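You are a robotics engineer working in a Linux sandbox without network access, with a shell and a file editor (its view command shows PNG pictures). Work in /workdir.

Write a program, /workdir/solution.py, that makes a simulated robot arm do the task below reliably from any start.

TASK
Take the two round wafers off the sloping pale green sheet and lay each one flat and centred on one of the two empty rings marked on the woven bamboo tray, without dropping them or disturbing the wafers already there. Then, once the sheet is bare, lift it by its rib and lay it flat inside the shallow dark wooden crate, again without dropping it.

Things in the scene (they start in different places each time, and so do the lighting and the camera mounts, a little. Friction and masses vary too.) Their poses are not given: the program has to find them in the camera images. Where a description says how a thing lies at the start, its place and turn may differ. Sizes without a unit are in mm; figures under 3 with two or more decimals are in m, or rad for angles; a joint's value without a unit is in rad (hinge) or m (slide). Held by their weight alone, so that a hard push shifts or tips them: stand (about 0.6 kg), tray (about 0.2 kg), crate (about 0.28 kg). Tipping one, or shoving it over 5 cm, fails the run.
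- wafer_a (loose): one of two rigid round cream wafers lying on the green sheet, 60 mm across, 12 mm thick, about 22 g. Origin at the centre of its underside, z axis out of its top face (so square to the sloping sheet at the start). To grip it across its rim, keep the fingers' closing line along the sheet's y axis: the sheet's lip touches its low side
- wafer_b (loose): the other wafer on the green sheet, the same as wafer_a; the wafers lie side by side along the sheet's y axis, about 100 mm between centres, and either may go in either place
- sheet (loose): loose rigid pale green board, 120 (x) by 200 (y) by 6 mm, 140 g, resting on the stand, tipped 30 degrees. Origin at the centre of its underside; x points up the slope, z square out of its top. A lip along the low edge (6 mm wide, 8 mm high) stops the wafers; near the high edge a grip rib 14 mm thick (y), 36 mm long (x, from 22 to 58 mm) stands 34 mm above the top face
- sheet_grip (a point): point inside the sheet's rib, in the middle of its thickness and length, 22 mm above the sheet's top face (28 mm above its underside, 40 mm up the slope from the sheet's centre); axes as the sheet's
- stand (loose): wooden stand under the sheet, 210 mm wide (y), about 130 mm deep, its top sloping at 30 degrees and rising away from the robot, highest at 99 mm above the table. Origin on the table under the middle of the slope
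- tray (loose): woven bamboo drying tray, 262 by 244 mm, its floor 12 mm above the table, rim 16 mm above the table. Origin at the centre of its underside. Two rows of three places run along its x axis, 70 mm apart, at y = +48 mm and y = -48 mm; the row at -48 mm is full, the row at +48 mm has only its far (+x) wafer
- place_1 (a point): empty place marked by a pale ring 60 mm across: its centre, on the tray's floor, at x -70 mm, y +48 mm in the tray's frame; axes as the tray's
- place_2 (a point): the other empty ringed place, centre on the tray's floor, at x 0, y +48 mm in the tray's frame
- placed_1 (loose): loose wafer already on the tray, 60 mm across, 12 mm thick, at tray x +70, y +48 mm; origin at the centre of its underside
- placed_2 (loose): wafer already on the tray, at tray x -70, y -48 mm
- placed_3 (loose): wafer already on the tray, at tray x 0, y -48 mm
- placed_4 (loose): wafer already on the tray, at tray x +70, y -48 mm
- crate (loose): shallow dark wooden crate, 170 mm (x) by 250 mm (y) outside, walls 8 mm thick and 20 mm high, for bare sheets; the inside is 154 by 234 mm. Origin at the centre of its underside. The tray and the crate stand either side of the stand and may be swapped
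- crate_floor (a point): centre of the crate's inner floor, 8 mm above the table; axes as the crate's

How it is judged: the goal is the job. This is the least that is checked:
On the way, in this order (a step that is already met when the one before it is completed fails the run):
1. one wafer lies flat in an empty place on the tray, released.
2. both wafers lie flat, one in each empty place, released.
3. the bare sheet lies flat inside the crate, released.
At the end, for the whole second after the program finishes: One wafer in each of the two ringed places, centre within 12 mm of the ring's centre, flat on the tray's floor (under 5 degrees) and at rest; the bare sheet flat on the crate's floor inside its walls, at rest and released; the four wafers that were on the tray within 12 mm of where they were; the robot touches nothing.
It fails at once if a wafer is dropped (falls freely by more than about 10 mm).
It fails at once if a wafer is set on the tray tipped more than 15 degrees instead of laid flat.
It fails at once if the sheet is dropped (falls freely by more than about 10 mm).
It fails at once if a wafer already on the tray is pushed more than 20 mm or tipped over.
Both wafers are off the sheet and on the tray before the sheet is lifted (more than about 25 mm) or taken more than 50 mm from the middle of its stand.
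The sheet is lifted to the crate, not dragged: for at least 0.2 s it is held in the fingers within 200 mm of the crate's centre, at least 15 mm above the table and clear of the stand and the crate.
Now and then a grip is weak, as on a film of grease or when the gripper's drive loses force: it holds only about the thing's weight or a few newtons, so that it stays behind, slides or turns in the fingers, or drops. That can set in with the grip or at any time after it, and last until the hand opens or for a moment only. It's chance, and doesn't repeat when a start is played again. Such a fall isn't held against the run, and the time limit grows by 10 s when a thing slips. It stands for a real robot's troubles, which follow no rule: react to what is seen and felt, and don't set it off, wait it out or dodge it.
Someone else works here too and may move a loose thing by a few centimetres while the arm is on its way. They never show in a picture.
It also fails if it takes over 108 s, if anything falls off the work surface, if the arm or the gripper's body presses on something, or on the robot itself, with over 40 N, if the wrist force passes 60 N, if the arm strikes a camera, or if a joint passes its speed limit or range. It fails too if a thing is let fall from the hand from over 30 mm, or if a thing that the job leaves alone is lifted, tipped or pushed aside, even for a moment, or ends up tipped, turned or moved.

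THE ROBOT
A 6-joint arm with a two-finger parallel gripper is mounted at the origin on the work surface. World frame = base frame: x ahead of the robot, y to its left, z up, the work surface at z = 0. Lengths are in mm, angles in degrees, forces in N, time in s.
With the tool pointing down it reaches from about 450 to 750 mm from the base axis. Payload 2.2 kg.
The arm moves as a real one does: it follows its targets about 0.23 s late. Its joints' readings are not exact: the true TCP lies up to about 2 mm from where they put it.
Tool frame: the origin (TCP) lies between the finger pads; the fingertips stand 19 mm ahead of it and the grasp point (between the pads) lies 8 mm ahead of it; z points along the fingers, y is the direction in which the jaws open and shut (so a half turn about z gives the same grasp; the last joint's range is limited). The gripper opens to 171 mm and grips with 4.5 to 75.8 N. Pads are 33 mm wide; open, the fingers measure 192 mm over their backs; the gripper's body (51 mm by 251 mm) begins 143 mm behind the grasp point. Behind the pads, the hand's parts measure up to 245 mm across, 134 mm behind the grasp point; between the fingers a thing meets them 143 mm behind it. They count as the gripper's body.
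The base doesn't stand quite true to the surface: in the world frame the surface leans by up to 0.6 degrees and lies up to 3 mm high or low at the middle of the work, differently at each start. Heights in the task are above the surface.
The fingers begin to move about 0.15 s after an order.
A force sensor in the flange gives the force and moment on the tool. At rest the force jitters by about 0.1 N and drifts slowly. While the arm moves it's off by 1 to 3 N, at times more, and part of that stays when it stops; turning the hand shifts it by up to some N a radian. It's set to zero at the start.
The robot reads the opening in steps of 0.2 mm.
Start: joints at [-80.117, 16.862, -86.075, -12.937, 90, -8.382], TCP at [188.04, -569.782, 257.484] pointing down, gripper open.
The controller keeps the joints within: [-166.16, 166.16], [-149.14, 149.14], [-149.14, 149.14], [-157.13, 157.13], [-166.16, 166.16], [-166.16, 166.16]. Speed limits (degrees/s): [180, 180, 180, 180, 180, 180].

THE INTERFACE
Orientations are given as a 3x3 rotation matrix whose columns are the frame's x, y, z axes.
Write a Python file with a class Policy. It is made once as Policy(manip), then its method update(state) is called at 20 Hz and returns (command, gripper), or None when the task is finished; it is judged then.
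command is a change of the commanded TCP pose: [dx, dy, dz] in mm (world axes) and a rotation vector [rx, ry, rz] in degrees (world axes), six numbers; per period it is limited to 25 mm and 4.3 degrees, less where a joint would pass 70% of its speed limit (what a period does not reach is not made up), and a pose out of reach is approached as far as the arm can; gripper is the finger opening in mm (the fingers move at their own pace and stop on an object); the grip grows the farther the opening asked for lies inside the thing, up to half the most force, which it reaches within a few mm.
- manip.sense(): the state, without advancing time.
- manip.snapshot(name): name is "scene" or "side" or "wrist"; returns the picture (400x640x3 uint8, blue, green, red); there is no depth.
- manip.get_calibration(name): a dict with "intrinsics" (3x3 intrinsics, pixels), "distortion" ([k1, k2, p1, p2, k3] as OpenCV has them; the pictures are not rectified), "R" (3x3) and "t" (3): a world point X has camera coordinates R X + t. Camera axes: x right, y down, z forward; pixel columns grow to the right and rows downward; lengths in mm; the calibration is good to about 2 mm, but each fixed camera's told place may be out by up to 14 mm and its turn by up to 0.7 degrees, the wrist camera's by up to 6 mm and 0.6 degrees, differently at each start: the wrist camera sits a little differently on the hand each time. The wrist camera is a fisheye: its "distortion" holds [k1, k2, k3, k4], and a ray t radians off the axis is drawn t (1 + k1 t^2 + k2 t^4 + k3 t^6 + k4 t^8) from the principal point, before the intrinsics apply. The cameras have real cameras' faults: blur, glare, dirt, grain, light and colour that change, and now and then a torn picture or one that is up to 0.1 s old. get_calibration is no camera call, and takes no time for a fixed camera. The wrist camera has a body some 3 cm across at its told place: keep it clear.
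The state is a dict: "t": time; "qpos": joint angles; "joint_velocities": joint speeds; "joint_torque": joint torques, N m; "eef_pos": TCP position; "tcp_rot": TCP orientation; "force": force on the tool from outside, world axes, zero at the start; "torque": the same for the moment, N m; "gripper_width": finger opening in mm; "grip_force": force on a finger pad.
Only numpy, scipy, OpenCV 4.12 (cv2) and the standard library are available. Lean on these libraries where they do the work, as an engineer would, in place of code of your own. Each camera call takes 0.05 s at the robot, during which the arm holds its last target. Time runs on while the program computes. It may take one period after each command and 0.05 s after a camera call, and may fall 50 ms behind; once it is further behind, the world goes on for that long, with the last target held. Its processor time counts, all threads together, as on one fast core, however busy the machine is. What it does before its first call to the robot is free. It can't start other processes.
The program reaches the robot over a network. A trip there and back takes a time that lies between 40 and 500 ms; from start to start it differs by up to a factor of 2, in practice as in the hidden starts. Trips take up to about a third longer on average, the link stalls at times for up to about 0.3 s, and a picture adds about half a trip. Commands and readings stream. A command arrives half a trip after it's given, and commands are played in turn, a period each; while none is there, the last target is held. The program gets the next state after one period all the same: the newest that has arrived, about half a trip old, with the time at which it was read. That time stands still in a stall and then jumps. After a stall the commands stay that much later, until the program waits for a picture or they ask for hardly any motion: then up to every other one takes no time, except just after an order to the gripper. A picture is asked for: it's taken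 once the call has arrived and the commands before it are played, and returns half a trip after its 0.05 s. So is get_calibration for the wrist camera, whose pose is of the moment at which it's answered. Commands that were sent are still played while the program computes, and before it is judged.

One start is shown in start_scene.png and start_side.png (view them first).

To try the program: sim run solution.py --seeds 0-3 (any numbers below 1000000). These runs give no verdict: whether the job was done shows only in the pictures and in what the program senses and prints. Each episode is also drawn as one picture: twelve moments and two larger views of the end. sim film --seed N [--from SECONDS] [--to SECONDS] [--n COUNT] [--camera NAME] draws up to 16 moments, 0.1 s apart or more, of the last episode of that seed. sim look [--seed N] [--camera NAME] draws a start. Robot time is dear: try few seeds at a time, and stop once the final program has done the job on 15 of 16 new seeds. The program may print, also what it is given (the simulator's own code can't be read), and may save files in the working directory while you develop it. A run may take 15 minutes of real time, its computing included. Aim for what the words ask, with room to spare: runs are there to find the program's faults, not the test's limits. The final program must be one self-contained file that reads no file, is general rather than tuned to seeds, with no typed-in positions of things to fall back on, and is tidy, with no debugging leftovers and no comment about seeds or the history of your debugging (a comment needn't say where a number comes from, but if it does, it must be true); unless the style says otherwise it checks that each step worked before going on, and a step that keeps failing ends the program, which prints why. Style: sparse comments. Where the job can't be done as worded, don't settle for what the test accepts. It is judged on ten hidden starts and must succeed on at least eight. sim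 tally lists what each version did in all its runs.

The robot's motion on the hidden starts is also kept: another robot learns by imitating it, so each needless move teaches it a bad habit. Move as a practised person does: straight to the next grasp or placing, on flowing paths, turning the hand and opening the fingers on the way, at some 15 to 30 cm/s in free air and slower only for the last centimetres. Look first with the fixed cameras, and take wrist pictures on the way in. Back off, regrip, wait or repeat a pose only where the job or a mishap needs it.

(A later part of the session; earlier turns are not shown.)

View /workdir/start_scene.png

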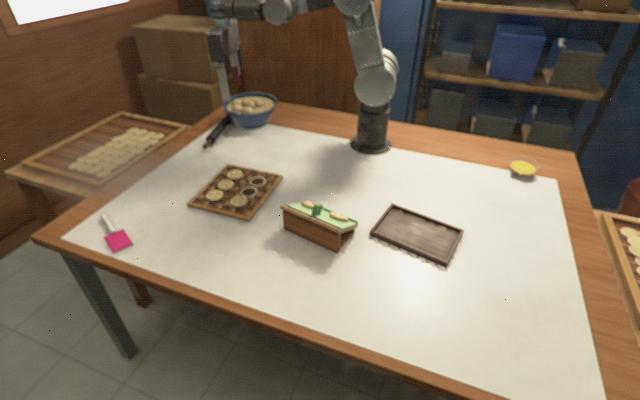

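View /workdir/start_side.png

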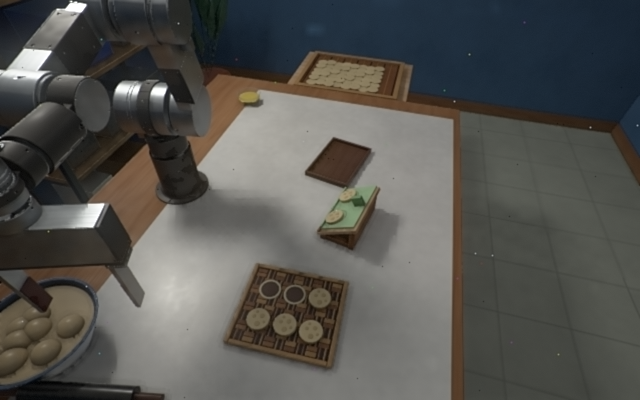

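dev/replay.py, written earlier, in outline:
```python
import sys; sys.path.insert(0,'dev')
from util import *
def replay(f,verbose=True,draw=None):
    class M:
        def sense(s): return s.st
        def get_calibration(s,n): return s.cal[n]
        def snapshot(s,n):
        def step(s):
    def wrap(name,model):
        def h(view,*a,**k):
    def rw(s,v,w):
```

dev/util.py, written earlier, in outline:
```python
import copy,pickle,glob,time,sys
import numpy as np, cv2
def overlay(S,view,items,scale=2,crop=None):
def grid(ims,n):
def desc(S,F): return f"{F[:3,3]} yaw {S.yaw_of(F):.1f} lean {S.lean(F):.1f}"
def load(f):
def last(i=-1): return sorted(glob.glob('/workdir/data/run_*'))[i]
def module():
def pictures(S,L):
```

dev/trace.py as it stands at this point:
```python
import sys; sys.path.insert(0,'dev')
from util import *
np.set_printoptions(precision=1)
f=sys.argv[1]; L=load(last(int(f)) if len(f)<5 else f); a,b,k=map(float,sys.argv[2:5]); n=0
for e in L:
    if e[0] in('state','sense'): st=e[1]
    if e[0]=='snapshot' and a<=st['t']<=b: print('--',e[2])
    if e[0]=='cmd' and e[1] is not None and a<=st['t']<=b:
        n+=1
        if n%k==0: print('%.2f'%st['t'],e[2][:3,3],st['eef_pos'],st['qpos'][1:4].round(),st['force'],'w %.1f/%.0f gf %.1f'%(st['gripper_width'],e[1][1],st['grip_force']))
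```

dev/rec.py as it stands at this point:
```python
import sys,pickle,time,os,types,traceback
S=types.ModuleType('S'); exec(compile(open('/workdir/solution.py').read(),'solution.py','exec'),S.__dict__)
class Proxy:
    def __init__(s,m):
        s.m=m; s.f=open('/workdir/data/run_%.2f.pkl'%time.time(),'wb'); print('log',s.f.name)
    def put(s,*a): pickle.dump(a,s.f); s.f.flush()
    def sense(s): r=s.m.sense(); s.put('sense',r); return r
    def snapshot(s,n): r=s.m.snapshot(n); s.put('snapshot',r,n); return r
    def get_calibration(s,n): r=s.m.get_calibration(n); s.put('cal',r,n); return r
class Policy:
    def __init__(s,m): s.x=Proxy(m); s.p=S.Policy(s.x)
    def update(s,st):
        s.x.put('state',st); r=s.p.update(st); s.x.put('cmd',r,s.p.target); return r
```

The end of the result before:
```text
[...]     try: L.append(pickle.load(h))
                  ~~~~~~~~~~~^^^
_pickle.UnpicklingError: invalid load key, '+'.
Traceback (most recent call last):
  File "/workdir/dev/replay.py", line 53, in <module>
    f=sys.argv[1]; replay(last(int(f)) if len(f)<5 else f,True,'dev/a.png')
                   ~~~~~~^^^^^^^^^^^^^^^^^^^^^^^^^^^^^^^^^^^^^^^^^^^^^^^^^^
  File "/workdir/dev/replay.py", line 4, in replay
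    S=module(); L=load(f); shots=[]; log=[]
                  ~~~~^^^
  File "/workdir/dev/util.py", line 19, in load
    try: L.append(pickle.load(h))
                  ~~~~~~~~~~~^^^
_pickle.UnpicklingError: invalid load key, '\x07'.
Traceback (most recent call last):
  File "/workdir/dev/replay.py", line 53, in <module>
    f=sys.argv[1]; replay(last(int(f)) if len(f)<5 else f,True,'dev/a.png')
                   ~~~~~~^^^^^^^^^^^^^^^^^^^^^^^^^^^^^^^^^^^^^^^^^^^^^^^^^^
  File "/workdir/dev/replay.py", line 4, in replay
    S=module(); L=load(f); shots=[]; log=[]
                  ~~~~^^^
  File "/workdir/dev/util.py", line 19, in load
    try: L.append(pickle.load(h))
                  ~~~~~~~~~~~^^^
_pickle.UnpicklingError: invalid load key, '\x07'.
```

```bash
cd /workdir; rm data/run_1799221180.97.pkl data/run_1799221181.06.pkl; sed -i "s/run_%.2f.pkl'%time.time()/run_%.2f_%s.pkl'%(time.time(),os.urandom(2).hex())/" dev/rec.py
cat > dev/go.sh <<'E'
sim run ${2:-dev/rec.py} --seeds $1 > dev/out.txt 2>&1; grep -v drawn dev/out.txt | grep -v printed: | sed 's/(forces smoothed.*limit)//'; grep drawn dev/out.txt | head -1
awk '/^seed [0-9]+: /{s=$2} /log \/workdir/{gsub(":","",s); print s,$2}' dev/out.txt | while read s f; do ln -sf $f data/s$s.pkl; done
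E
bash dev/go.sh 6-9; for s in 6 7 8 9; do echo == $s; python3 dev/replay.py data/s$s.pkl; done
```

View /workdir/pics/film_11_1.png

View /workdir/pics/film_11_2.png

```text
seed 6: ran (33.25 s, 0.36 s of it while the program computed)
  peaks : {'wrist_N': 9.71, 'joint_speed': 0.49}
    log /workdir/data/run_1799221228.86_9645.pkl
    20.4 s: the wafer is not centred in its ring
    done: both wafers are in their rings and the sheet is in the crate
seed 7: ran (31.77 s, 0.28 s of it while the program computed)
  peaks : {'wrist_N': 8.41, 'joint_speed': 0.51}
    log /workdir/data/run_1799221228.85_e01f.pkl
    done: both wafers are in their rings and the sheet is in the crate
seed 8: ran (31.77 s, 0.44 s of it while the program computed)
  peaks : {'wrist_N': 8.78, 'joint_speed': 0.49}; upsets: ['crate was moved 16 mm at 26.7 s']
    log /workdir/data/run_1799221228.82_26d5.pkl
    done: both wafers are in their rings and the sheet is in the crate
seed 9: ran (32.63 s, 0.42 s of it while the program computed)
  peaks : {'wrist_N': 7.66, 'joint_speed': 0.47}; upsets: ['crate was moved 22 mm at 27.5 s']
    log /workdir/data/run_1799221228.86_410a.pkl
    done: both wafers are in their rings and the sheet is in the crate
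4 run
seed 6 drawn, picture: /workdir/pics/film_15_6.png
== 6
side 0.5 qd 0.2
    find_sheet       [609.8  -13.96  64.49] yaw -0.3 lean 30.0 s 0.88 13ms
    find_tray        [596.58 294.02   0.16] yaw -5.4 lean 0.2 s 0.87 44ms
    find_crate       [ 469.57 -283.07   -2.57] yaw 9.9 lean 0.2 s 1.00 28ms
wrist 4.1 qd 3.1
wrist 4.5 qd 0.6
    mount [-0.76 -2.01  2.2 ] 0.83
    find_sheet       [602.73 -28.68  66.58] yaw -1.1 lean 29.9 s 0.99 12ms
    wafer            [-25.88 -54.8    6.  ] yaw 0.0 lean 0.0 s 0.63 0ms
wrist 9.3 qd 0.9
    find_held_wafer  [601.13 341.5   58.41] yaw -5.4 lean 0.0 s -1.00 2ms
    find_tray        [586.76 281.14   2.3 ] yaw -5.1 lean 0.1 s 0.99 62ms
wrist 11.2 qd 0.6
    find_tray        [586.03 280.63   4.43] yaw -5.2 lean 0.1 s 0.96 62ms
    wafer            [ 5.18 49.16 12.  ] yaw -0.0 lean 0.0 s 1.00 0ms
wrist 13.9 qd 2.7
    find_sheet       [599.84 -28.43  65.35] yaw -0.8 lean 29.9 s 0.94 11ms
    wafer            [-24.64  44.68   5.99] yaw 0.0 lean 0.0 s 0.88 0ms
wrist 18.4 qd 1.4
    find_held_wafer  [519.97 333.94  62.47] yaw -5.2 lean 0.1 s -1.00 2ms
    find_tray        [587.59 281.14   1.57] yaw -5.1 lean 0.2 s 0.97 62ms
wrist 20.4 qd 0.2
    find_tray        [585.76 279.87   5.04] yaw -5.0 lean 0.1 s 0.96 61ms
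    wafer            [-61.65  50.98  12.  ] yaw 0.0 lean 0.0 s 0.83 0ms
  >> 20.4 s: the wafer is not centred in its ring
wrist 22.2 qd 0.2
    find_sheet       [602.25 -33.6   66.82] yaw -1.0 lean 29.9 s 0.99 11ms
    find_tray        [586.23 279.54   3.28] yaw -5.1 lean 0.1 s 0.91 62ms
    wafer            [-67.1   48.21  12.  ] yaw 0.0 lean 0.0 s 0.60 0ms
    wafer            [-50.26 106.36  15.41] yaw -0.0 lean 7.5 s 0.43 0ms
wrist 24.9 qd 0.5
    find_sheet       [603.07 -29.09  66.35] yaw -1.1 lean 30.0 s 1.00 11ms
wrist 29.0 qd 1.4
    find_held_sheet  [ 449.92 -286.23   70.6 ] yaw 9.9 lean 0.5 s 0.99 7ms
    find_crate       [ 461.74 -300.04    1.84] yaw 9.9 lean 0.0 s 0.85 52ms
wrist 31.0 qd 0.9
    find_crate       [ 460.45 -298.39    3.39] yaw 9.7 lean 0.1 s 0.88 53ms
    in crate         [ 2.1  -3.9   9.49] yaw 0.4 lean 0.5 s -1.00 0ms
  >> done: both wafers are in their rings and the sheet is in the crate
== 7
side 0.4 qd 0.2
    find_sheet       [575.96   5.43  64.33] yaw -3.0 lean 30.0 s 0.78 13ms
    find_tray        [ 549.17 -374.54    3.49] yaw 9.8 lean 0.3 s 0.92 44ms
    find_crate       [475.62 396.98  -1.43] yaw -5.7 lean 0.2 s 1.00 27ms
wrist 3.9 qd 4.0
wrist 4.2 qd 0.6
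    mount [-0.2   0.97 -1.14] 0.87
    find_sheet       [582.92  -5.46  66.64] yaw -4.9 lean 30.0 s 1.00 11ms
    wafer            [-24.97 -52.66   5.99] yaw 0.0 lean 0.0 s 0.90 0ms
wrist 8.6 qd 0.8
    find_held_wafer  [ 540.98 -326.89   57.92] yaw 9.8 lean 0.0 s -1.00 2ms
    find_tray        [ 553.82 -380.85   -1.26] yaw 9.0 lean 0.0 s 0.90 62ms
wrist 10.3 qd 0.6
    find_tray        [ 554.   -379.95    0.97] yaw 9.0 lean 0.1 s 0.89 61ms
    wafer            [ 2.74 45.17 12.02] yaw -0.0 lean 0.0 s 0.62 0ms
wrist 13.3 qd 3.0
    find_sheet       [582.06  -3.26  64.82] yaw -4.9 lean 30.0 s 1.00 11ms
    wafer            [-25.24  53.11   5.99] yaw 0.0 lean 0.0 s 0.75 0ms
wrist 17.9 qd 1.8
    find_held_wafer  [ 476.73 -342.29   58.65] yaw 9.0 lean 0.1 s -1.00 2ms
    find_tray        [ 554.14 -381.43   -1.47] yaw 8.9 lean 0.0 s 0.93 62ms
wrist 20.3 qd 0.7
    find_tray        [ 553.89 -380.52    0.14] yaw 9.1 lean 0.3 s 0.90 61ms
    wafer            [-65.24  46.08  12.04] yaw -0.0 lean 0.0 s 0.83 0ms
wrist 23.1 qd 1.2
    find_sheet       [583.44  -3.2   66.02] yaw -4.9 lean 30.1 s 1.00 11ms
wrist 27.6 qd 0.9
    find_held_sheet  [456.6  398.22  70.92] yaw -5.6 lean 0.5 s 1.00 7ms
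    find_crate       [488.43 383.88   3.73] yaw -6.5 lean 0.1 s 1.00 52ms
wrist 29.6 qd 0.5
    find_crate       [487.27 383.65   4.89] yaw -6.5 lean 0.2 s 1.00 52ms
    in crate         [ 3.53  2.22 10.43] yaw -0.0 lean 0.1 s -1.00 0ms
  >> done: both wafers are in their rings and the sheet is in the crate
== 8
side 0.4 qd 0.1
    find_sheet       [549.68  71.73  64.26] yaw 15.1 lean 30.0 s 0.84 13ms
    find_tray        [531.04 333.    -0.62] yaw -4.0 lean 0.0 s 0.83 47ms
    find_crate       [ 528.89 -386.7    -1.83] yaw -7.2 lean 0.3 s 1.00 28ms
wrist 4.0 qd 6.7
wrist 4.4 qd 0.7
    mount [ 0.28  1.18 -1.01] 0.88
    find_sheet       [551.11  86.01  64.49] yaw 14.7 lean 30.0 s 1.00 11ms
    wafer            [-23.11 -52.18   6.  ] yaw -0.0 lean 0.0 s 0.65 0ms
wrist 9.0 qd 0.9
    find_held_wafer  [534.26 380.57  58.16] yaw -4.0 lean 0.0 s -1.00 57ms
    find_tray        [532.65 355.4   -0.66] yaw -3.9 lean 0.3 s 0.94 64ms
wrist 11.0 qd 0.7
    find_tray        [530.41 354.15   1.31] yaw -3.8 lean 0.1 s 0.93 63ms
    wafer            [ 3.91 49.6  12.01] yaw -0.0 lean 0.0 s 0.92 0ms
wrist 13.5 qd 4.4
wrist 13.7 qd 0.7
    find_sheet       [550.54  85.69  64.83] yaw 14.7 lean 30.1 s 1.00 12ms
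    wafer            [-22.93  48.19   6.  ] yaw -0.0 lean 0.0 s 0.62 0ms
wrist 18.1 qd 1.1
    find_held_wafer  [463.4  406.32  59.26] yaw -3.8 lean 0.1 s -1.00 55ms
    find_tray        [531.2  354.14   0.51] yaw -4.0 lean 0.3 s 0.94 63ms
wrist 20.1 qd 0.5
    find_tray        [530.68 353.84   2.06] yaw -3.9 lean 0.1 s 0.89 62ms
    wafer            [-68.07  49.06  12.01] yaw 0.0 lean 0.0 s 0.88 0ms
wrist 22.8 qd 1.9
    find_sheet       [550.35  84.36  63.19] yaw 14.9 lean 30.2 s 1.00 12ms
wrist 27.6 qd 2.5
    find_held_sheet  [ 510.36 -383.17   70.8 ] yaw -7.1 lean 0.2 s 1.00 8ms
    find_crate       [ 542.25 -365.54   -1.08] yaw -7.1 lean 0.0 s 1.00 54ms
wrist 29.6 qd 0.9
    find_crate       [ 553.08 -364.      1.25] yaw -7.1 lean 0.0 s 0.86 53ms
    in crate         [-8.05 -5.02  9.92] yaw -0.2 lean 0.9 s -1.00 0ms
  >> done: both wafers are in their rings and the sheet is in the crate
== 9
side 0.4 qd 0.1
    find_sheet       [597.7  -15.96  64.24] yaw 6.8 lean 30.0 s 0.95 14ms
    find_tray        [540.91 297.25  -1.1 ] yaw 12.4 lean 0.2 s 0.90 45ms
    find_crate       [ 492.53 -344.89   -3.11] yaw -12.0 lean 0.3 s 1.00 28ms
wrist 3.9 qd 1.9
    mount [-1.67 -2.92 -0.78] 0.81
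    find_sheet       [609.1  -23.03  63.71] yaw 6.0 lean 30.0 s 1.00 11ms
    wafer            [-24.85 -58.34   5.99] yaw 0.0 lean 0.0 s 0.81 0ms
wrist 8.8 qd 1.1
    find_held_wafer  [530.21 343.65  57.92] yaw 12.3 lean 0.0 s -1.00 54ms
    find_tray        [553.81 291.88  -1.82] yaw 11.7 lean 0.2 s 0.86 63ms
wrist 11.1 qd 0.4
    find_tray        [552.91 291.81  -0.43] yaw 11.7 lean 0.3 s 0.85 63ms
    wafer            [ 3.55 47.87 12.  ] yaw 0.0 lean 0.0 s 1.00 0ms
wrist 13.8 qd 2.3
    find_sheet       [606.79 -23.12  62.26] yaw 6.1 lean 30.0 s 0.99 12ms
    wafer            [-24.55  46.31   5.99] yaw 0.0 lean 0.0 s 0.83 0ms
wrist 18.1 qd 1.8
    find_held_wafer  [473.93 324.18  57.65] yaw 11.7 lean 0.3 s -1.00 56ms
    find_tray        [555.11 292.11  -1.36] yaw 11.7 lean 0.3 s 0.87 63ms
wrist 21.2 qd 0.9
    find_tray        [553.97 285.06  -0.13] yaw 13.4 lean 0.5 s 0.83 63ms
    wafer            [-64.78  47.99  12.  ] yaw 0.0 lean 0.0 s 0.59 0ms
wrist 24.1 qd 0.6
    find_sheet       [608.72 -23.54  63.17] yaw 6.1 lean 30.1 s 1.00 13ms
wrist 28.4 qd 2.8
    find_held_sheet  [ 472.67 -340.38   71.51] yaw -11.6 lean 0.1 s 0.99 8ms
    find_crate       [ 480.22 -365.5     0.56] yaw -12.9 lean 0.0 s 1.00 52ms
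wrist 30.4 qd 0.8
    find_crate       [ 479.74 -363.62    2.39] yaw -12.7 lean 0.0 s 1.00 52ms
    in crate         [ 2.75 -3.27  8.92] yaw -0.6 lean 0.6 s -1.00 0ms
  >> done: both wafers are in their rings and the sheet is in the crate
```

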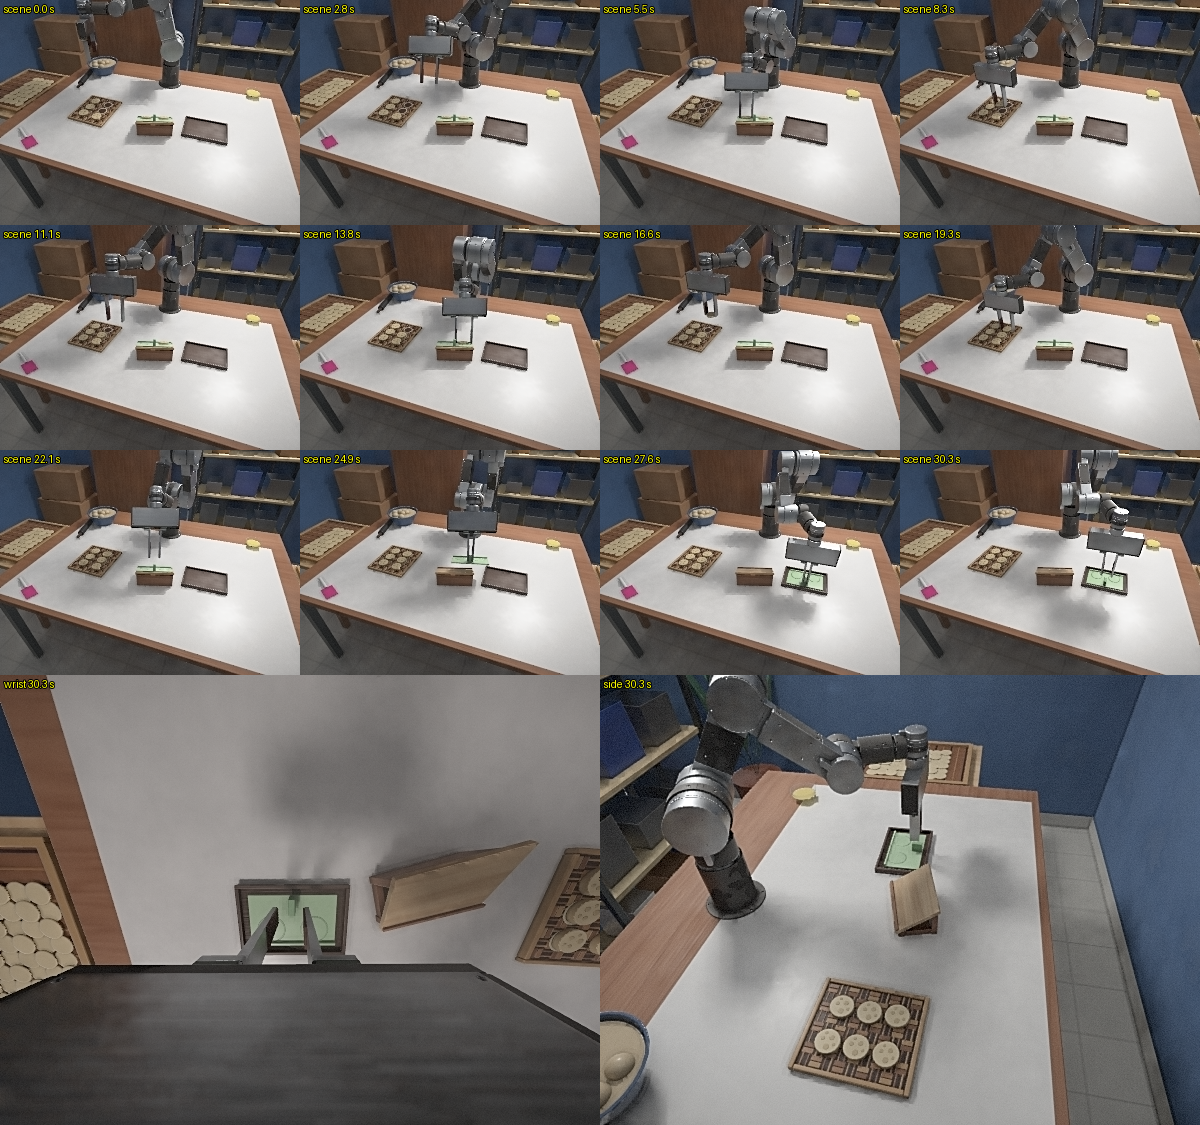

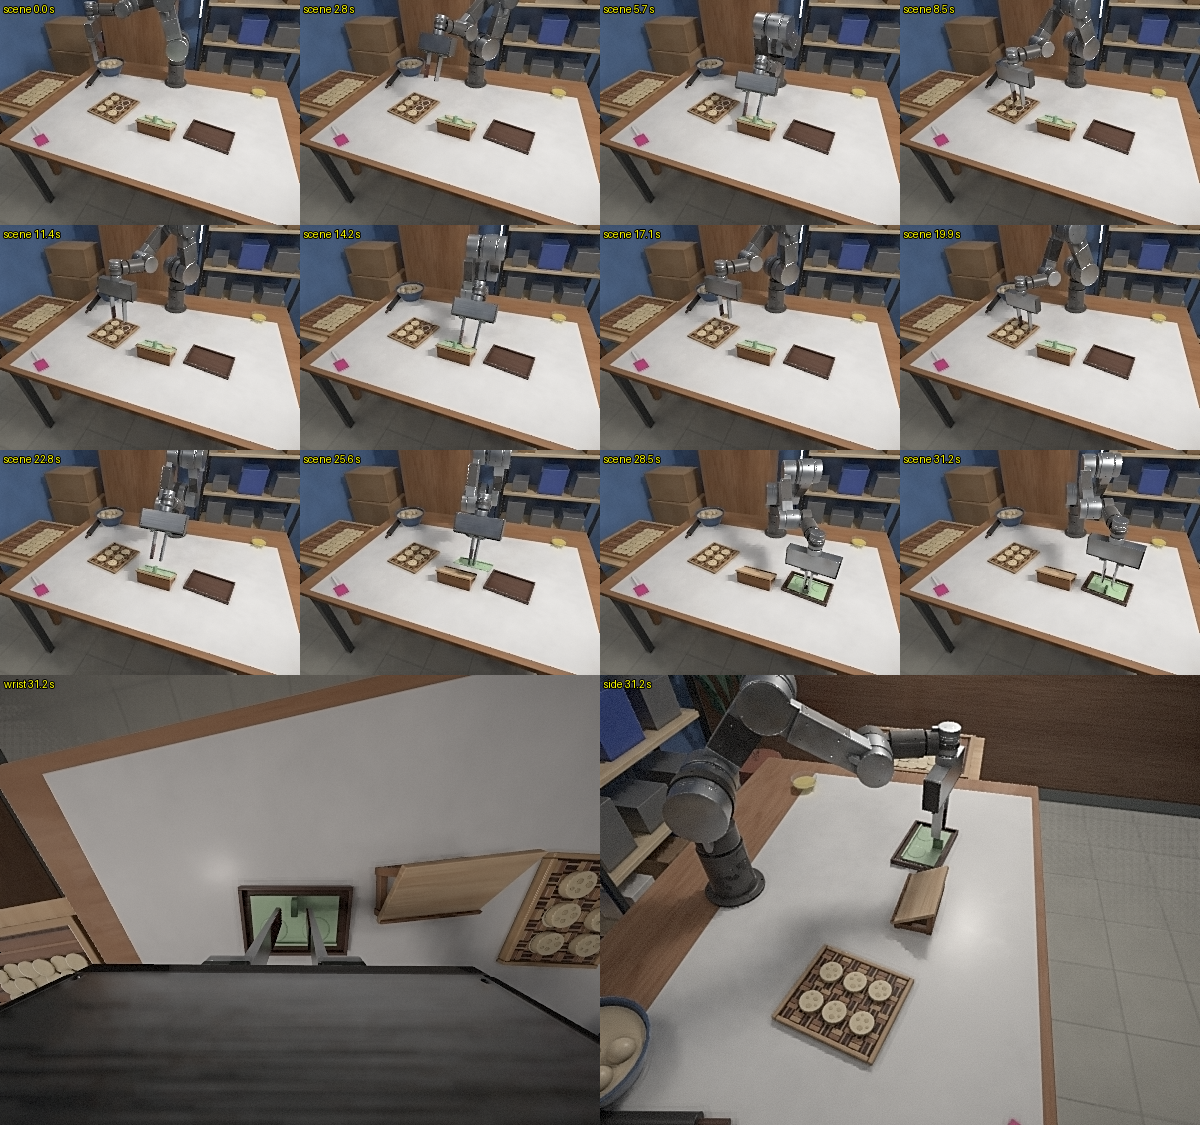

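```bash
cd /workdir; cat > dev/t5.py <<'E'
import sys; sys.path.insert(0,'dev')
from replay import *
ims=[];b=[]
for s in (6,7,8,9):
    S,log,shots=replay(f'data/s{s}.pkl',False)
    for i in (3,6): ims.append(overlay(S,*shots[i],4.5,(255,170,355,280)))
    if s in (8,6): b+=[overlay(S,*k,2.5,(130,140,510,330)) for k in shots[-2:]]
cv2.imwrite('dev/a.png',grid(ims,4)); cv2.imwrite('dev/b.png',grid(b,2))
E
python3 dev/t5.py
cat > dev/touch.py <<'E'
import sys; sys.path.insert(0,'dev')
from util import *
for s in sys.argv[1:]:
    L=load(f'data/s{s}.pkl'); T=[]
    for i,e in enumerate(L):
        if e[0] in('state','sense'): st=e[1]
        if e[0]=='snapshot': base=L[i+1][1]['force']; T.append(None)
        if e[0]=='cmd' and e[1] is not None: T.append((st,e[2],e[1][1],base))
    out=[]
    for i in range(1,len(T)):
        if T[i] and T[i-1] and T[i][2]!=T[i-1][2] and (T[i][2] in(52,6) or T[i-1][2] in(52,6)):
            f=lambda k:(k[3]-k[0]['force'])@k[0]['tcp_rot'][:,2]
            st=T[i][0]; W=[k for k in T[i-12:i+8] if k]; j=i
            while T[j]: j-=1
            if T[i][2] in(52,6): out.append('grip f%.1f'%max(f(k) for k in W if k[0]['gripper_width']>T[i][2]+10))
            else:
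                z=[k[1][2,3] for k in T[j+1:i]]; zz=next(a for a,b,c in zip(z,z[1:],z[2:]) if abs(a-c)<1e-6 and a<z[0]-5)
                out.append('set dz%+.1f f%.1f dt%.1f'%(st['eef_pos'][2]-zz-1.8,max(f(k) for k in W),st['t']-T[j+1][0]['t']))
    print(s,' | '.join(out))
E
python3 dev/touch.py 6 7 8 9; sim film --seed 8 --from 26 --to 30 --n 12 --camera side
```

View /workdir/dev/a.png

View /workdir/dev/b.png

```text
6 grip f1.2 | set dz+0.3 f7.6 dt1.2 | grip f2.2 | set dz+1.6 f10.3 dt1.2 | grip f0.7 | set dz+1.7 f9.4 dt1.4
7 grip f1.4 | set dz+0.7 f6.3 dt1.1 | grip f1.5 | set dz-1.7 f7.1 dt1.8 | grip f1.1 | set dz+1.9 f9.4 dt1.4
8 grip f1.0 | set dz+0.2 f7.1 dt1.3 | grip f1.3 | set dz-0.3 f7.0 dt1.3 | grip f1.4 | set dz+1.9 f10.2 dt1.4
9 grip f1.4 | set dz-0.7 f5.6 dt1.7 | grip f0.7 | set dz-3.2 f7.7 dt2.4 | grip f1.8 | set dz+1.1 f7.5 dt1.4
picture: /workdir/pics/part_0_8.png
```

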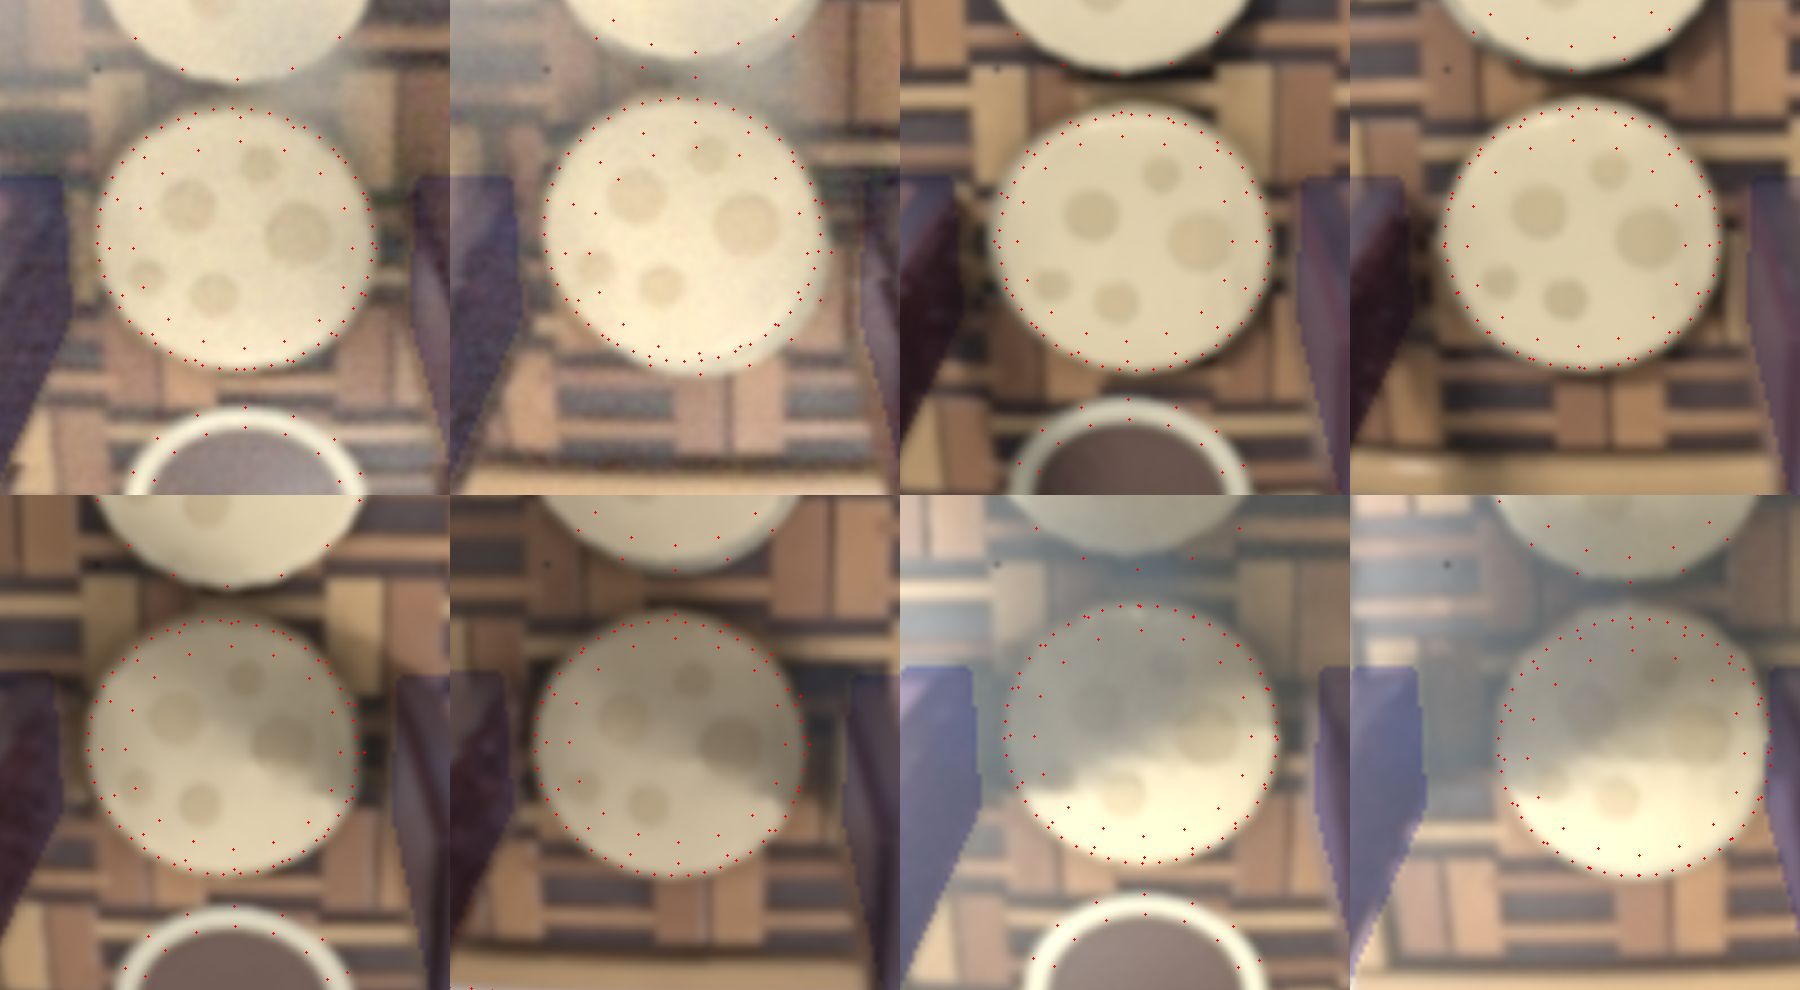

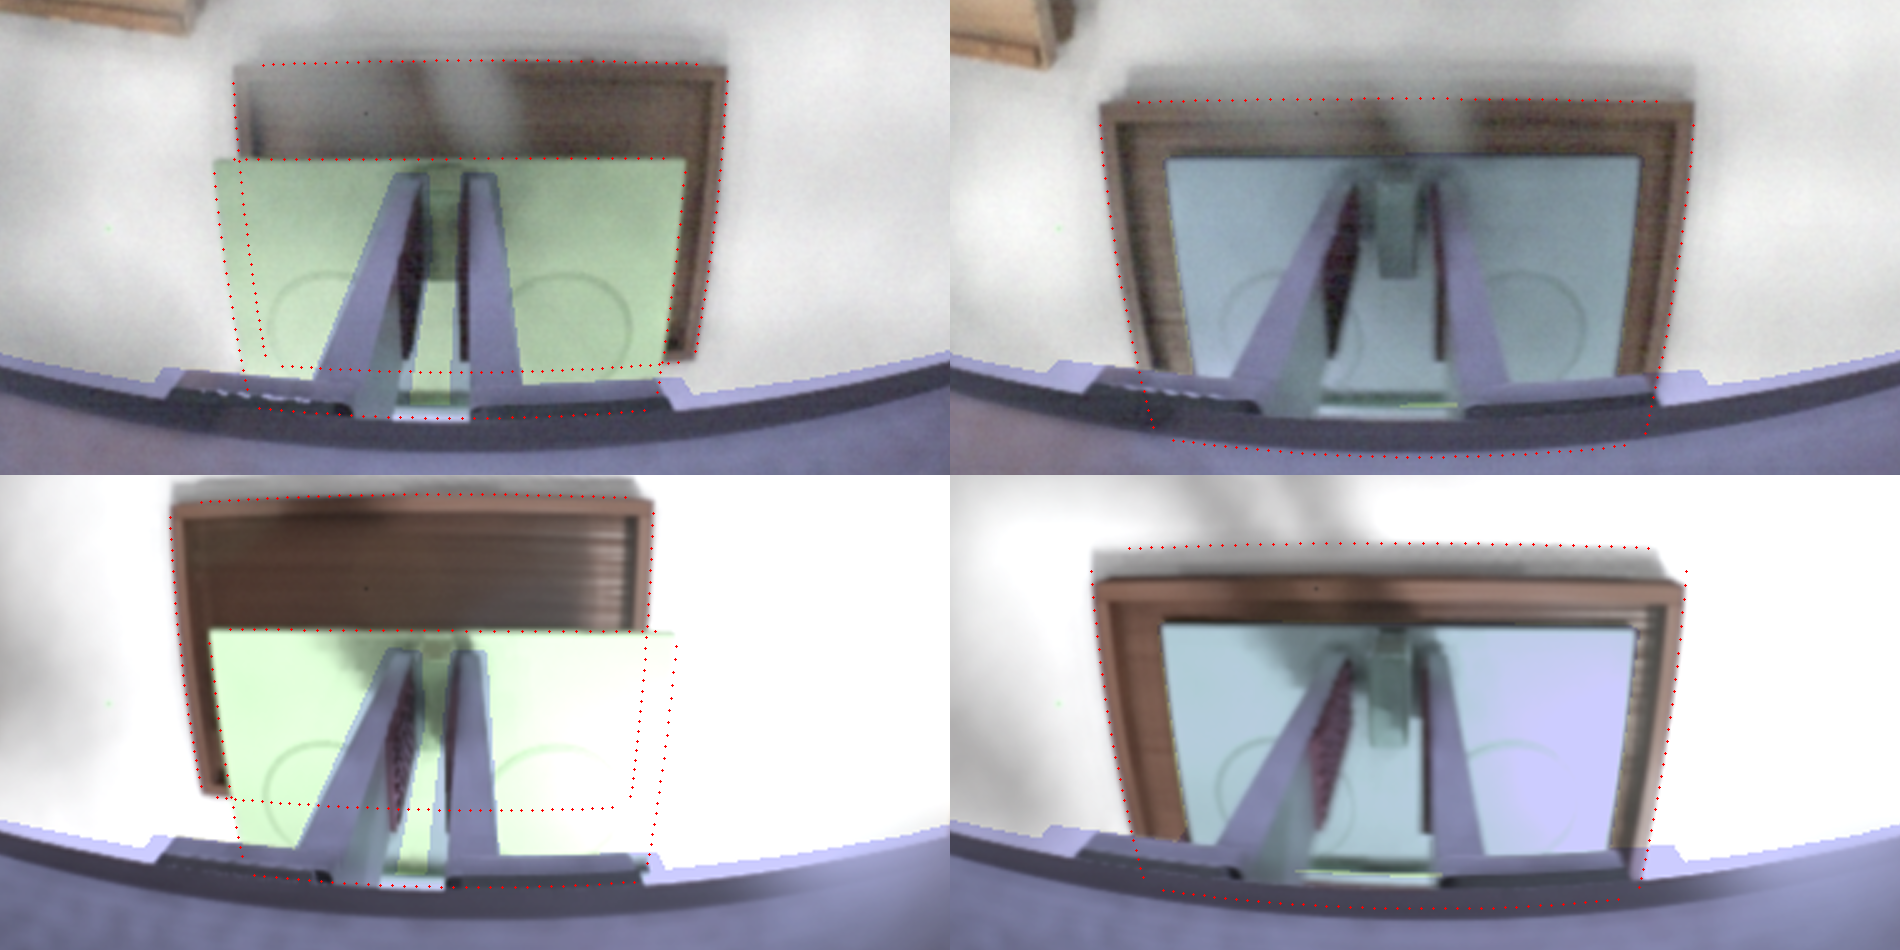

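```bash
cd /workdir; ln -sf /workdir/data/run_1799221082.31.pkl data/s3.pkl; cat > dev/t6.py <<'E'
import sys; sys.path.insert(0,'dev')
from replay import *
for s in (3,6,7,8):
    S,log,shots=replay(f'data/s{s}.pkl',False); L=load(f'data/s{s}.pkl'); P,told,mk=pictures(S,L)
    M=S.inv(shots[1][0].tool)@shots[1][0].camera; st=shots[1][1][0][1]
    for a,b in zip(P,P[1:]):
        if a[0]==b[0]=='wrist' and b[2]['t']-a[2]['t']<.6:
            A,B=[S.find_sheet(mk(k,M),S.levelled(st,30))[0] for k in(a,b)]
            print(s,'dt %.2f'%(b[2]['t']-a[2]['t']),'qd',abs(a[2]['joint_velocities']).max().round(1),'arm',b[2]['eef_pos']-a[2]['eef_pos'],'est first-second',(A-B)[:3,3],'cam',(mk(b,M).camera-mk(a,M).camera)[:3,3])
E
python3 dev/t6.py; python3 dev/trace.py data/s9.pkl 13 15.6 2;  python3 dev/trace.py data/s9.pkl 18 21.6 2
```

```text
3 dt 0.32 qd 3.7 arm [-1.49  0.97 -2.75] est first-second [-0.56  0.65 -1.25] cam [-0.62  0.83 -2.74]
6 dt 0.33 qd 3.1 arm [-0.27  0.24 -1.76] est first-second [ 0.74  0.38 -1.51] cam [-0.04  0.17 -1.72]
7 dt 0.29 qd 4.0 arm [-0.61  0.17 -1.42] est first-second [ 1.71 -0.27  0.44] cam [-0.46  0.13 -1.4 ]
8 dt 0.32 qd 6.7 arm [-0.47  0.62 -1.3 ] est first-second [ 0.84  0.34 -0.87] cam [-0.67  0.68 -1.3 ]
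8 dt 0.27 qd 4.4 arm [-1.58 -0.72 -3.19] est first-second [-0.86 -0.74 -2.28] cam [-0.61 -0.82 -3.19]
13.09 [551.8  21.3 142.2] [554.6 113.9 172.5] [  23. -136.  -96.] [-2.8  3.1 -0.5] w 80.1/80 gf 0.0
13.20 [551.8  21.3 141.6] [555.   83.6 172. ] [  25. -139. -102.] [-3.3  0.8  0.7] w 80.1/80 gf 0.0
13.29 [551.8  21.3 141.6] [555.4  60.1 170.4] [  26. -140. -105.] [-1.5  0.7  1.1] w 80.1/80 gf 0.0
13.38 [551.8  21.3 141.6] [555.9  41.5 166.3] [  28. -141. -108.] [-2.   0.8  0.4] w 80.1/80 gf 0.0
-- wrist
13.82 [551.8  21.2 141.2] [553.2  21.8 144.6] [  34. -141. -114.] [-1.5  1.9  0.1] w 80.1/80 gf 0.0
13.92 [552.   20.1 137.2] [552.8  21.7 143.5] [  34. -141. -114.] [-1.1  1.4 -0. ] w 80.1/80 gf 0.0
14.03 [553.5  18.8 127.4] [552.4  21.5 142.8] [  34. -141. -114.] [-1.5  1.9  0.3] w 80.1/80 gf 0.0
14.10 [556.   18.4 115.7] [552.2  21.5 142.4] [  34. -141. -114.] [-1.3  2.1  0.4] w 80.1/80 gf 0.0
14.21 [558.9  18.4 104.1] [552.2  21.2 141.8] [  34. -141. -115.] [-1.1  2.   0.4] w 80.1/80 gf 0.0
14.29 [561.8  18.7  92.9] [551.9  20.8 139.5] [  35. -141. -115.] [-1.4  1.9  0.2] w 80.1/80 gf 0.0
14.42 [564.1  18.9  84.1] [553.3  19.5 131.8] [  37. -141. -117.] [-1.   2.1  0.5] w 80.1/80 gf 0.0
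14.50 [565.6  19.   78.6] [554.7  18.9 123.6] [  39. -140. -118.] [-1.4  1.9  0.2] w 80.1/80 gf 0.0
14.60 [566.4  19.1  75.7] [556.6  18.5 113.2] [  42. -139. -120.] [-1.   1.7  0.6] w 80.1/80 gf 0.0
14.72 [566.7  19.2  74.3] [559.8  18.  100. ] [  46. -138. -122.] [-2.2  2.4 -0. ] w 80.1/80 gf 0.0
14.82 [566.8  19.2  74.2] [561.8  18.1  90.8] [  48. -137. -124.] [-1.3  1.6  0.9] w 80.1/80 gf 0.0
14.90 [566.8  19.2  74.2] [563.3  18.3  84.1] [  50. -136. -124.] [-1.   2.2  0.9] w 80.1/52 gf 0.0
15.01 [566.8  19.2  74.2] [564.8  18.6  78.5] [  51. -135. -125.] [-1.2  2.7  0.2] w 80.1/52 gf 0.0
15.12 [566.8  19.2  74.2] [566.   18.9  76. ] [  52. -135. -126.] [-1.3  2.4  0.2] w 80.1/52 gf 0.0
15.22 [566.8  19.2  74.2] [566.5  19.   75.3] [  52. -135. -126.] [-1.3  2.   0.9] w 80.1/52 gf 0.0
15.28 [566.8  19.2  74.2] [566.7  19.1  75.1] [  52. -135. -126.] [-1.1  2.   0.4] w 79.9/52 gf 0.0
15.42 [566.8  19.2  74.2] [566.9  19.1  74.8] [  52. -135. -126.] [-1.6  2.1  0.3] w 67.2/52 gf 0.0
15.50 [566.5  19.1  75.1] [566.9  19.2  74.7] [  52. -135. -126.] [-2.3  1.8  1. ] w 59.1/52 gf 38.0
18.26 [475.5 325.1  77.3] [474.7 324.7  79.6] [  30. -109.  -48.] [-1.5  1.8 -0.2] w 59.8/52 gf 2.9
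18.33 [476.6 325.1  70.1] [474.9 324.8  79.4] [  30. -109.  -48.] [-1.5  2.  -0.1] w 59.8/52 gf 2.9
18.46 [477.1 325.1  58.7] [475.  324.9  79.2] [  30. -109.  -48.] [-1.5  1.9 -0.6] w 59.8/52 gf 2.9
18.56 [477.3 325.1  47.8] [475.2 325.1  78.9] [  30. -109.  -48.] [-1.4  2.2 -0.1] w 59.8/52 gf 2.9
18.64 [477.3 325.1  40. ] [475.8 325.4  78. ] [  30. -108.  -48.] [-2.   2.  -0.3] w 59.8/52 gf 2.9
18.74 [477.3 325.1  35.5] [476.9 325.9  73.6] [  31. -108.  -49.] [-1.2  2.   1.1] w 59.8/52 gf 2.9
18.84 [477.3 325.1  32.9] [477.6 326.1  65. ] [  32. -109.  -51.] [-1.1  2.9  1. ] w 59.8/52 gf 2.9
18.95 [477.3 325.1  31.4] [476.9 325.4  53.4] [  34. -109.  -52.] [-0.9  2.9 -0.5] w 59.8/52 gf 2.9
19.06 [477.3 325.1  31.3] [476.7 325.   44.2] [  35. -109.  -54.] [-0.9  1.1 -0.5] w 59.8/52 gf 2.9
19.17 [477.3 325.1  31.3] [476.9 325.   38.4] [  36. -109.  -55.] [-1.6  1.8 -0.7] w 59.8/52 gf 2.9
19.27 [477.3 325.1  31.3] [477.3 325.2  35.2] [  37. -109.  -55.] [-0.8  2.2 -1. ] w 59.8/52 gf 2.9
19.37 [477.3 325.1  31.3] [477.4 325.2  33.2] [  37. -109.  -56.] [-1.1  2.2 -0.6] w 59.8/52 gf 2.9
19.46 [477.3 325.1  31.3] [477.5 325.2  32.5] [  37. -109.  -56.] [-1.4  2.5 -0. ] w 59.8/52 gf 2.9
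19.56 [477.3 325.1  31.3] [477.6 325.3  32.2] [  37. -109.  -56.] [-1.3  1.9  0.2] w 59.8/52 gf 2.9
19.63 [477.3 325.1  31.3] [477.6 325.3  32. ] [  37. -109.  -56.] [-1.4  2.2  0.3] w 59.8/52 gf 2.9
19.76 [477.3 325.1  29.8] [477.5 325.2  31.7] [  37. -109.  -56.] [-1.2  2.   0.5] w 59.8/52 gf 2.9
19.86 [477.3 325.1  29.8] [477.4 325.2  31.5] [  37. -109.  -56.] [-1.1  2.4  0.1] w 59.8/52 gf 2.9
19.93 [477.3 325.1  29.8] [477.3 325.2  31.4] [  37. -109.  -56.] [-1.  2.  0.] w 59.8/52 gf 2.9
20.06 [477.3 325.1  29.8] [477.4 325.2  31.2] [  37. -109.  -56.] [-1.   2.2  0.1] w 59.8/52 gf 2.9
20.16 [477.3 325.1  28.3] [477.2 325.1  30.3] [  37. -109.  -56.] [-1.1  2.2 -0.3] w 59.8/52 gf 2.9
20.26 [477.3 325.1  28.3] [477.2 325.   29.9] [  37. -109.  -56.] [-1.3  2.1 -0.2] w 59.8/52 gf 2.8
20.36 [477.3 325.1  28.3] [477.3 325.1  29.9] [  37. -109.  -56.] [-1.6  2.4  0.2] w 59.8/52 gf 2.9
20.46 [477.3 325.1  28.3] [477.4 325.1  29.9] [  37. -109.  -56.] [-1.6  2.1  0.7] w 59.8/52 gf 2.9
20.55 [477.3 325.1  29.9] [477.9 325.3  29.9] [  38. -109.  -57.] [-1.9  1.8  3.5] w 59.8/80 gf 3.6
20.64 [477.3 325.1  29.9] [478.4 325.5  29.9] [  38. -109.  -57.] [-1.2  2.1  6.3] w 60.0/80 gf 3.9
20.77 [477.3 325.1  29.9] [478.6 325.5  29.9] [  38. -109.  -57.] [-1.2  1.8  7.1] w 60.0/80 gf 3.8
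-- wrist
21.30 [477.3 325.1  33.3] [477.5 325.6  30. ] [  38. -109.  -56.] [-0.8  4.2  2.3] w 79.9/80 gf 1.6
21.42 [477.3 325.   43.2] [477.5 325.3  29.9] [  37. -109.  -56.] [-0.5  4.2  2.3] w 79.9/80 gf 1.6
21.50 [477.5 324.6  60.1] [477.4 325.2  29.9] [  37. -109.  -56.] [-0.5  4.2  2.3] w 79.9/80 gf 1.5
```

View /workdir/pics/part_0_8.png

```bash
cd /workdir; python3 dev/trace.py data/s8.pkl 26.5 26.9 2; echo; python3 dev/trace.py data/s9.pkl 27.3 27.7 2; echo; python3 dev/trace.py data/s3.pkl 14.4 14.9 2
```

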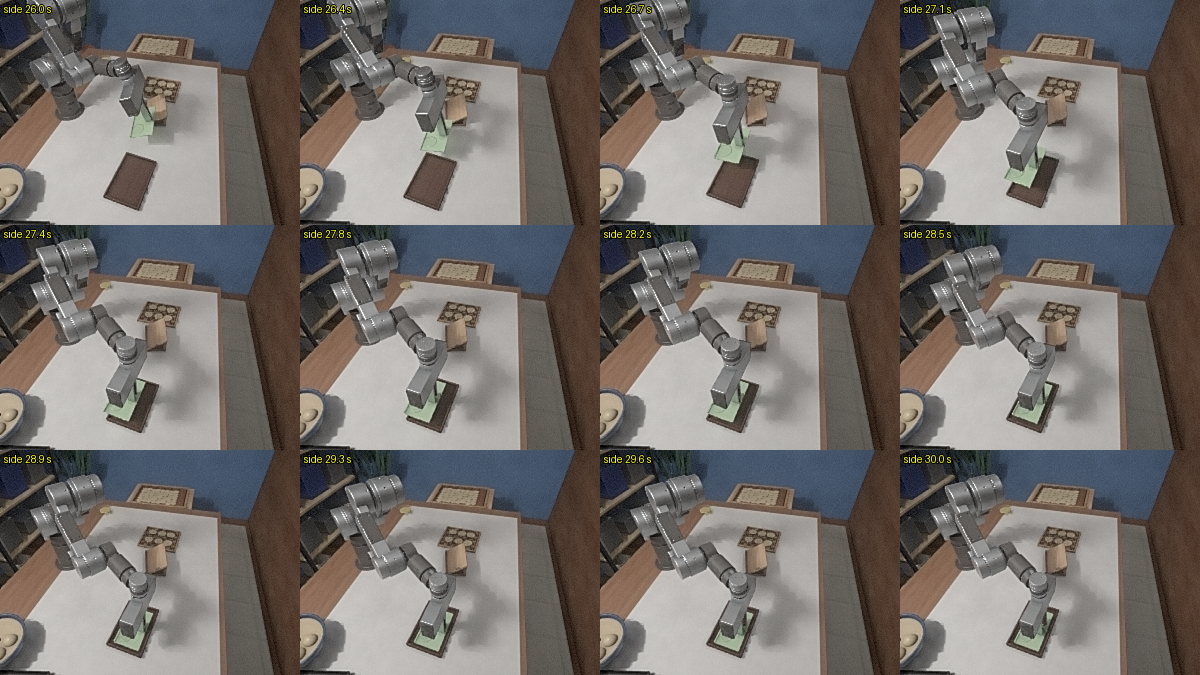

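```text
26.55 [ 549.2 -378.6  146.6] [ 548.3 -225.   165.6] [  19. -109.  -45.] [ 3.2  2.3 -2. ] w 13.9/6 gf 37.9
26.66 [ 549.1 -386.9  125.5] [ 549.  -250.7  166.3] [  21. -104.  -40.] [ 4.1  2.4 -0.6] w 13.9/6 gf 37.9
26.77 [ 549.1 -388.9  109.8] [ 549.1 -279.2  166. ] [ 24. -99. -36.] [ 3.8  0.9 -0.2] w 13.9/6 gf 37.9
26.85 [ 549.1 -389.2  100.9] [ 549.2 -301.9  165.5] [ 26. -95. -33.] [ 4.9  1.3 -0.8] w 13.9/6 gf 37.9

27.33 [ 514.7 -341.5  143.3] [ 562.2 -187.8  166.6] [  19. -118.  -60.] [-1.1  2.9 -1.3] w 13.9/6 gf 37.9
27.46 [ 512.9 -347.5  122.6] [ 551.9 -220.9  166.9] [  19. -113.  -51.] [-0.4  1.2 -1.6] w 13.9/6 gf 37.9
27.56 [ 512.5 -349.   108. ] [ 544.  -247.6  167.7] [  20. -109.  -45.] [-1.1  1.1 -1. ] w 13.9/6 gf 37.9
27.66 [ 512.4 -349.2  100.3] [ 535.8 -274.1  167.3] [  21. -104.  -40.] [-0.1  1.8 -0.9] w 13.9/6 gf 37.9

14.44 [508.2  69.5  82.8] [496.3  67.8 119.9] [  25. -147. -103.] [-1.5  0.2 -0.9] w 80.1/80 gf 0.0
14.53 [510.2  69.8  79.3] [498.7  67.6 109.6] [  30. -147. -109.] [-1.3 -0.  -0.2] w 80.1/80 gf 0.0
14.65 [511.7  70.   76.6] [502.   68.   97.9] [  38. -147. -118.] [-1.3 -1.  -0.4] w 80.1/80 gf 0.0
14.74 [512.7  70.1  74.9] [504.7  68.4  90.6] [  43. -146. -125.] [-2.3  0.8 -0.5] w 80.1/80 gf 0.0
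14.83 [512.8  70.1  74.7] [507.   68.8  84.7] [  48. -146. -130.] [-2.1 -1.  -0.5] w 80.1/80 gf 0.0
```

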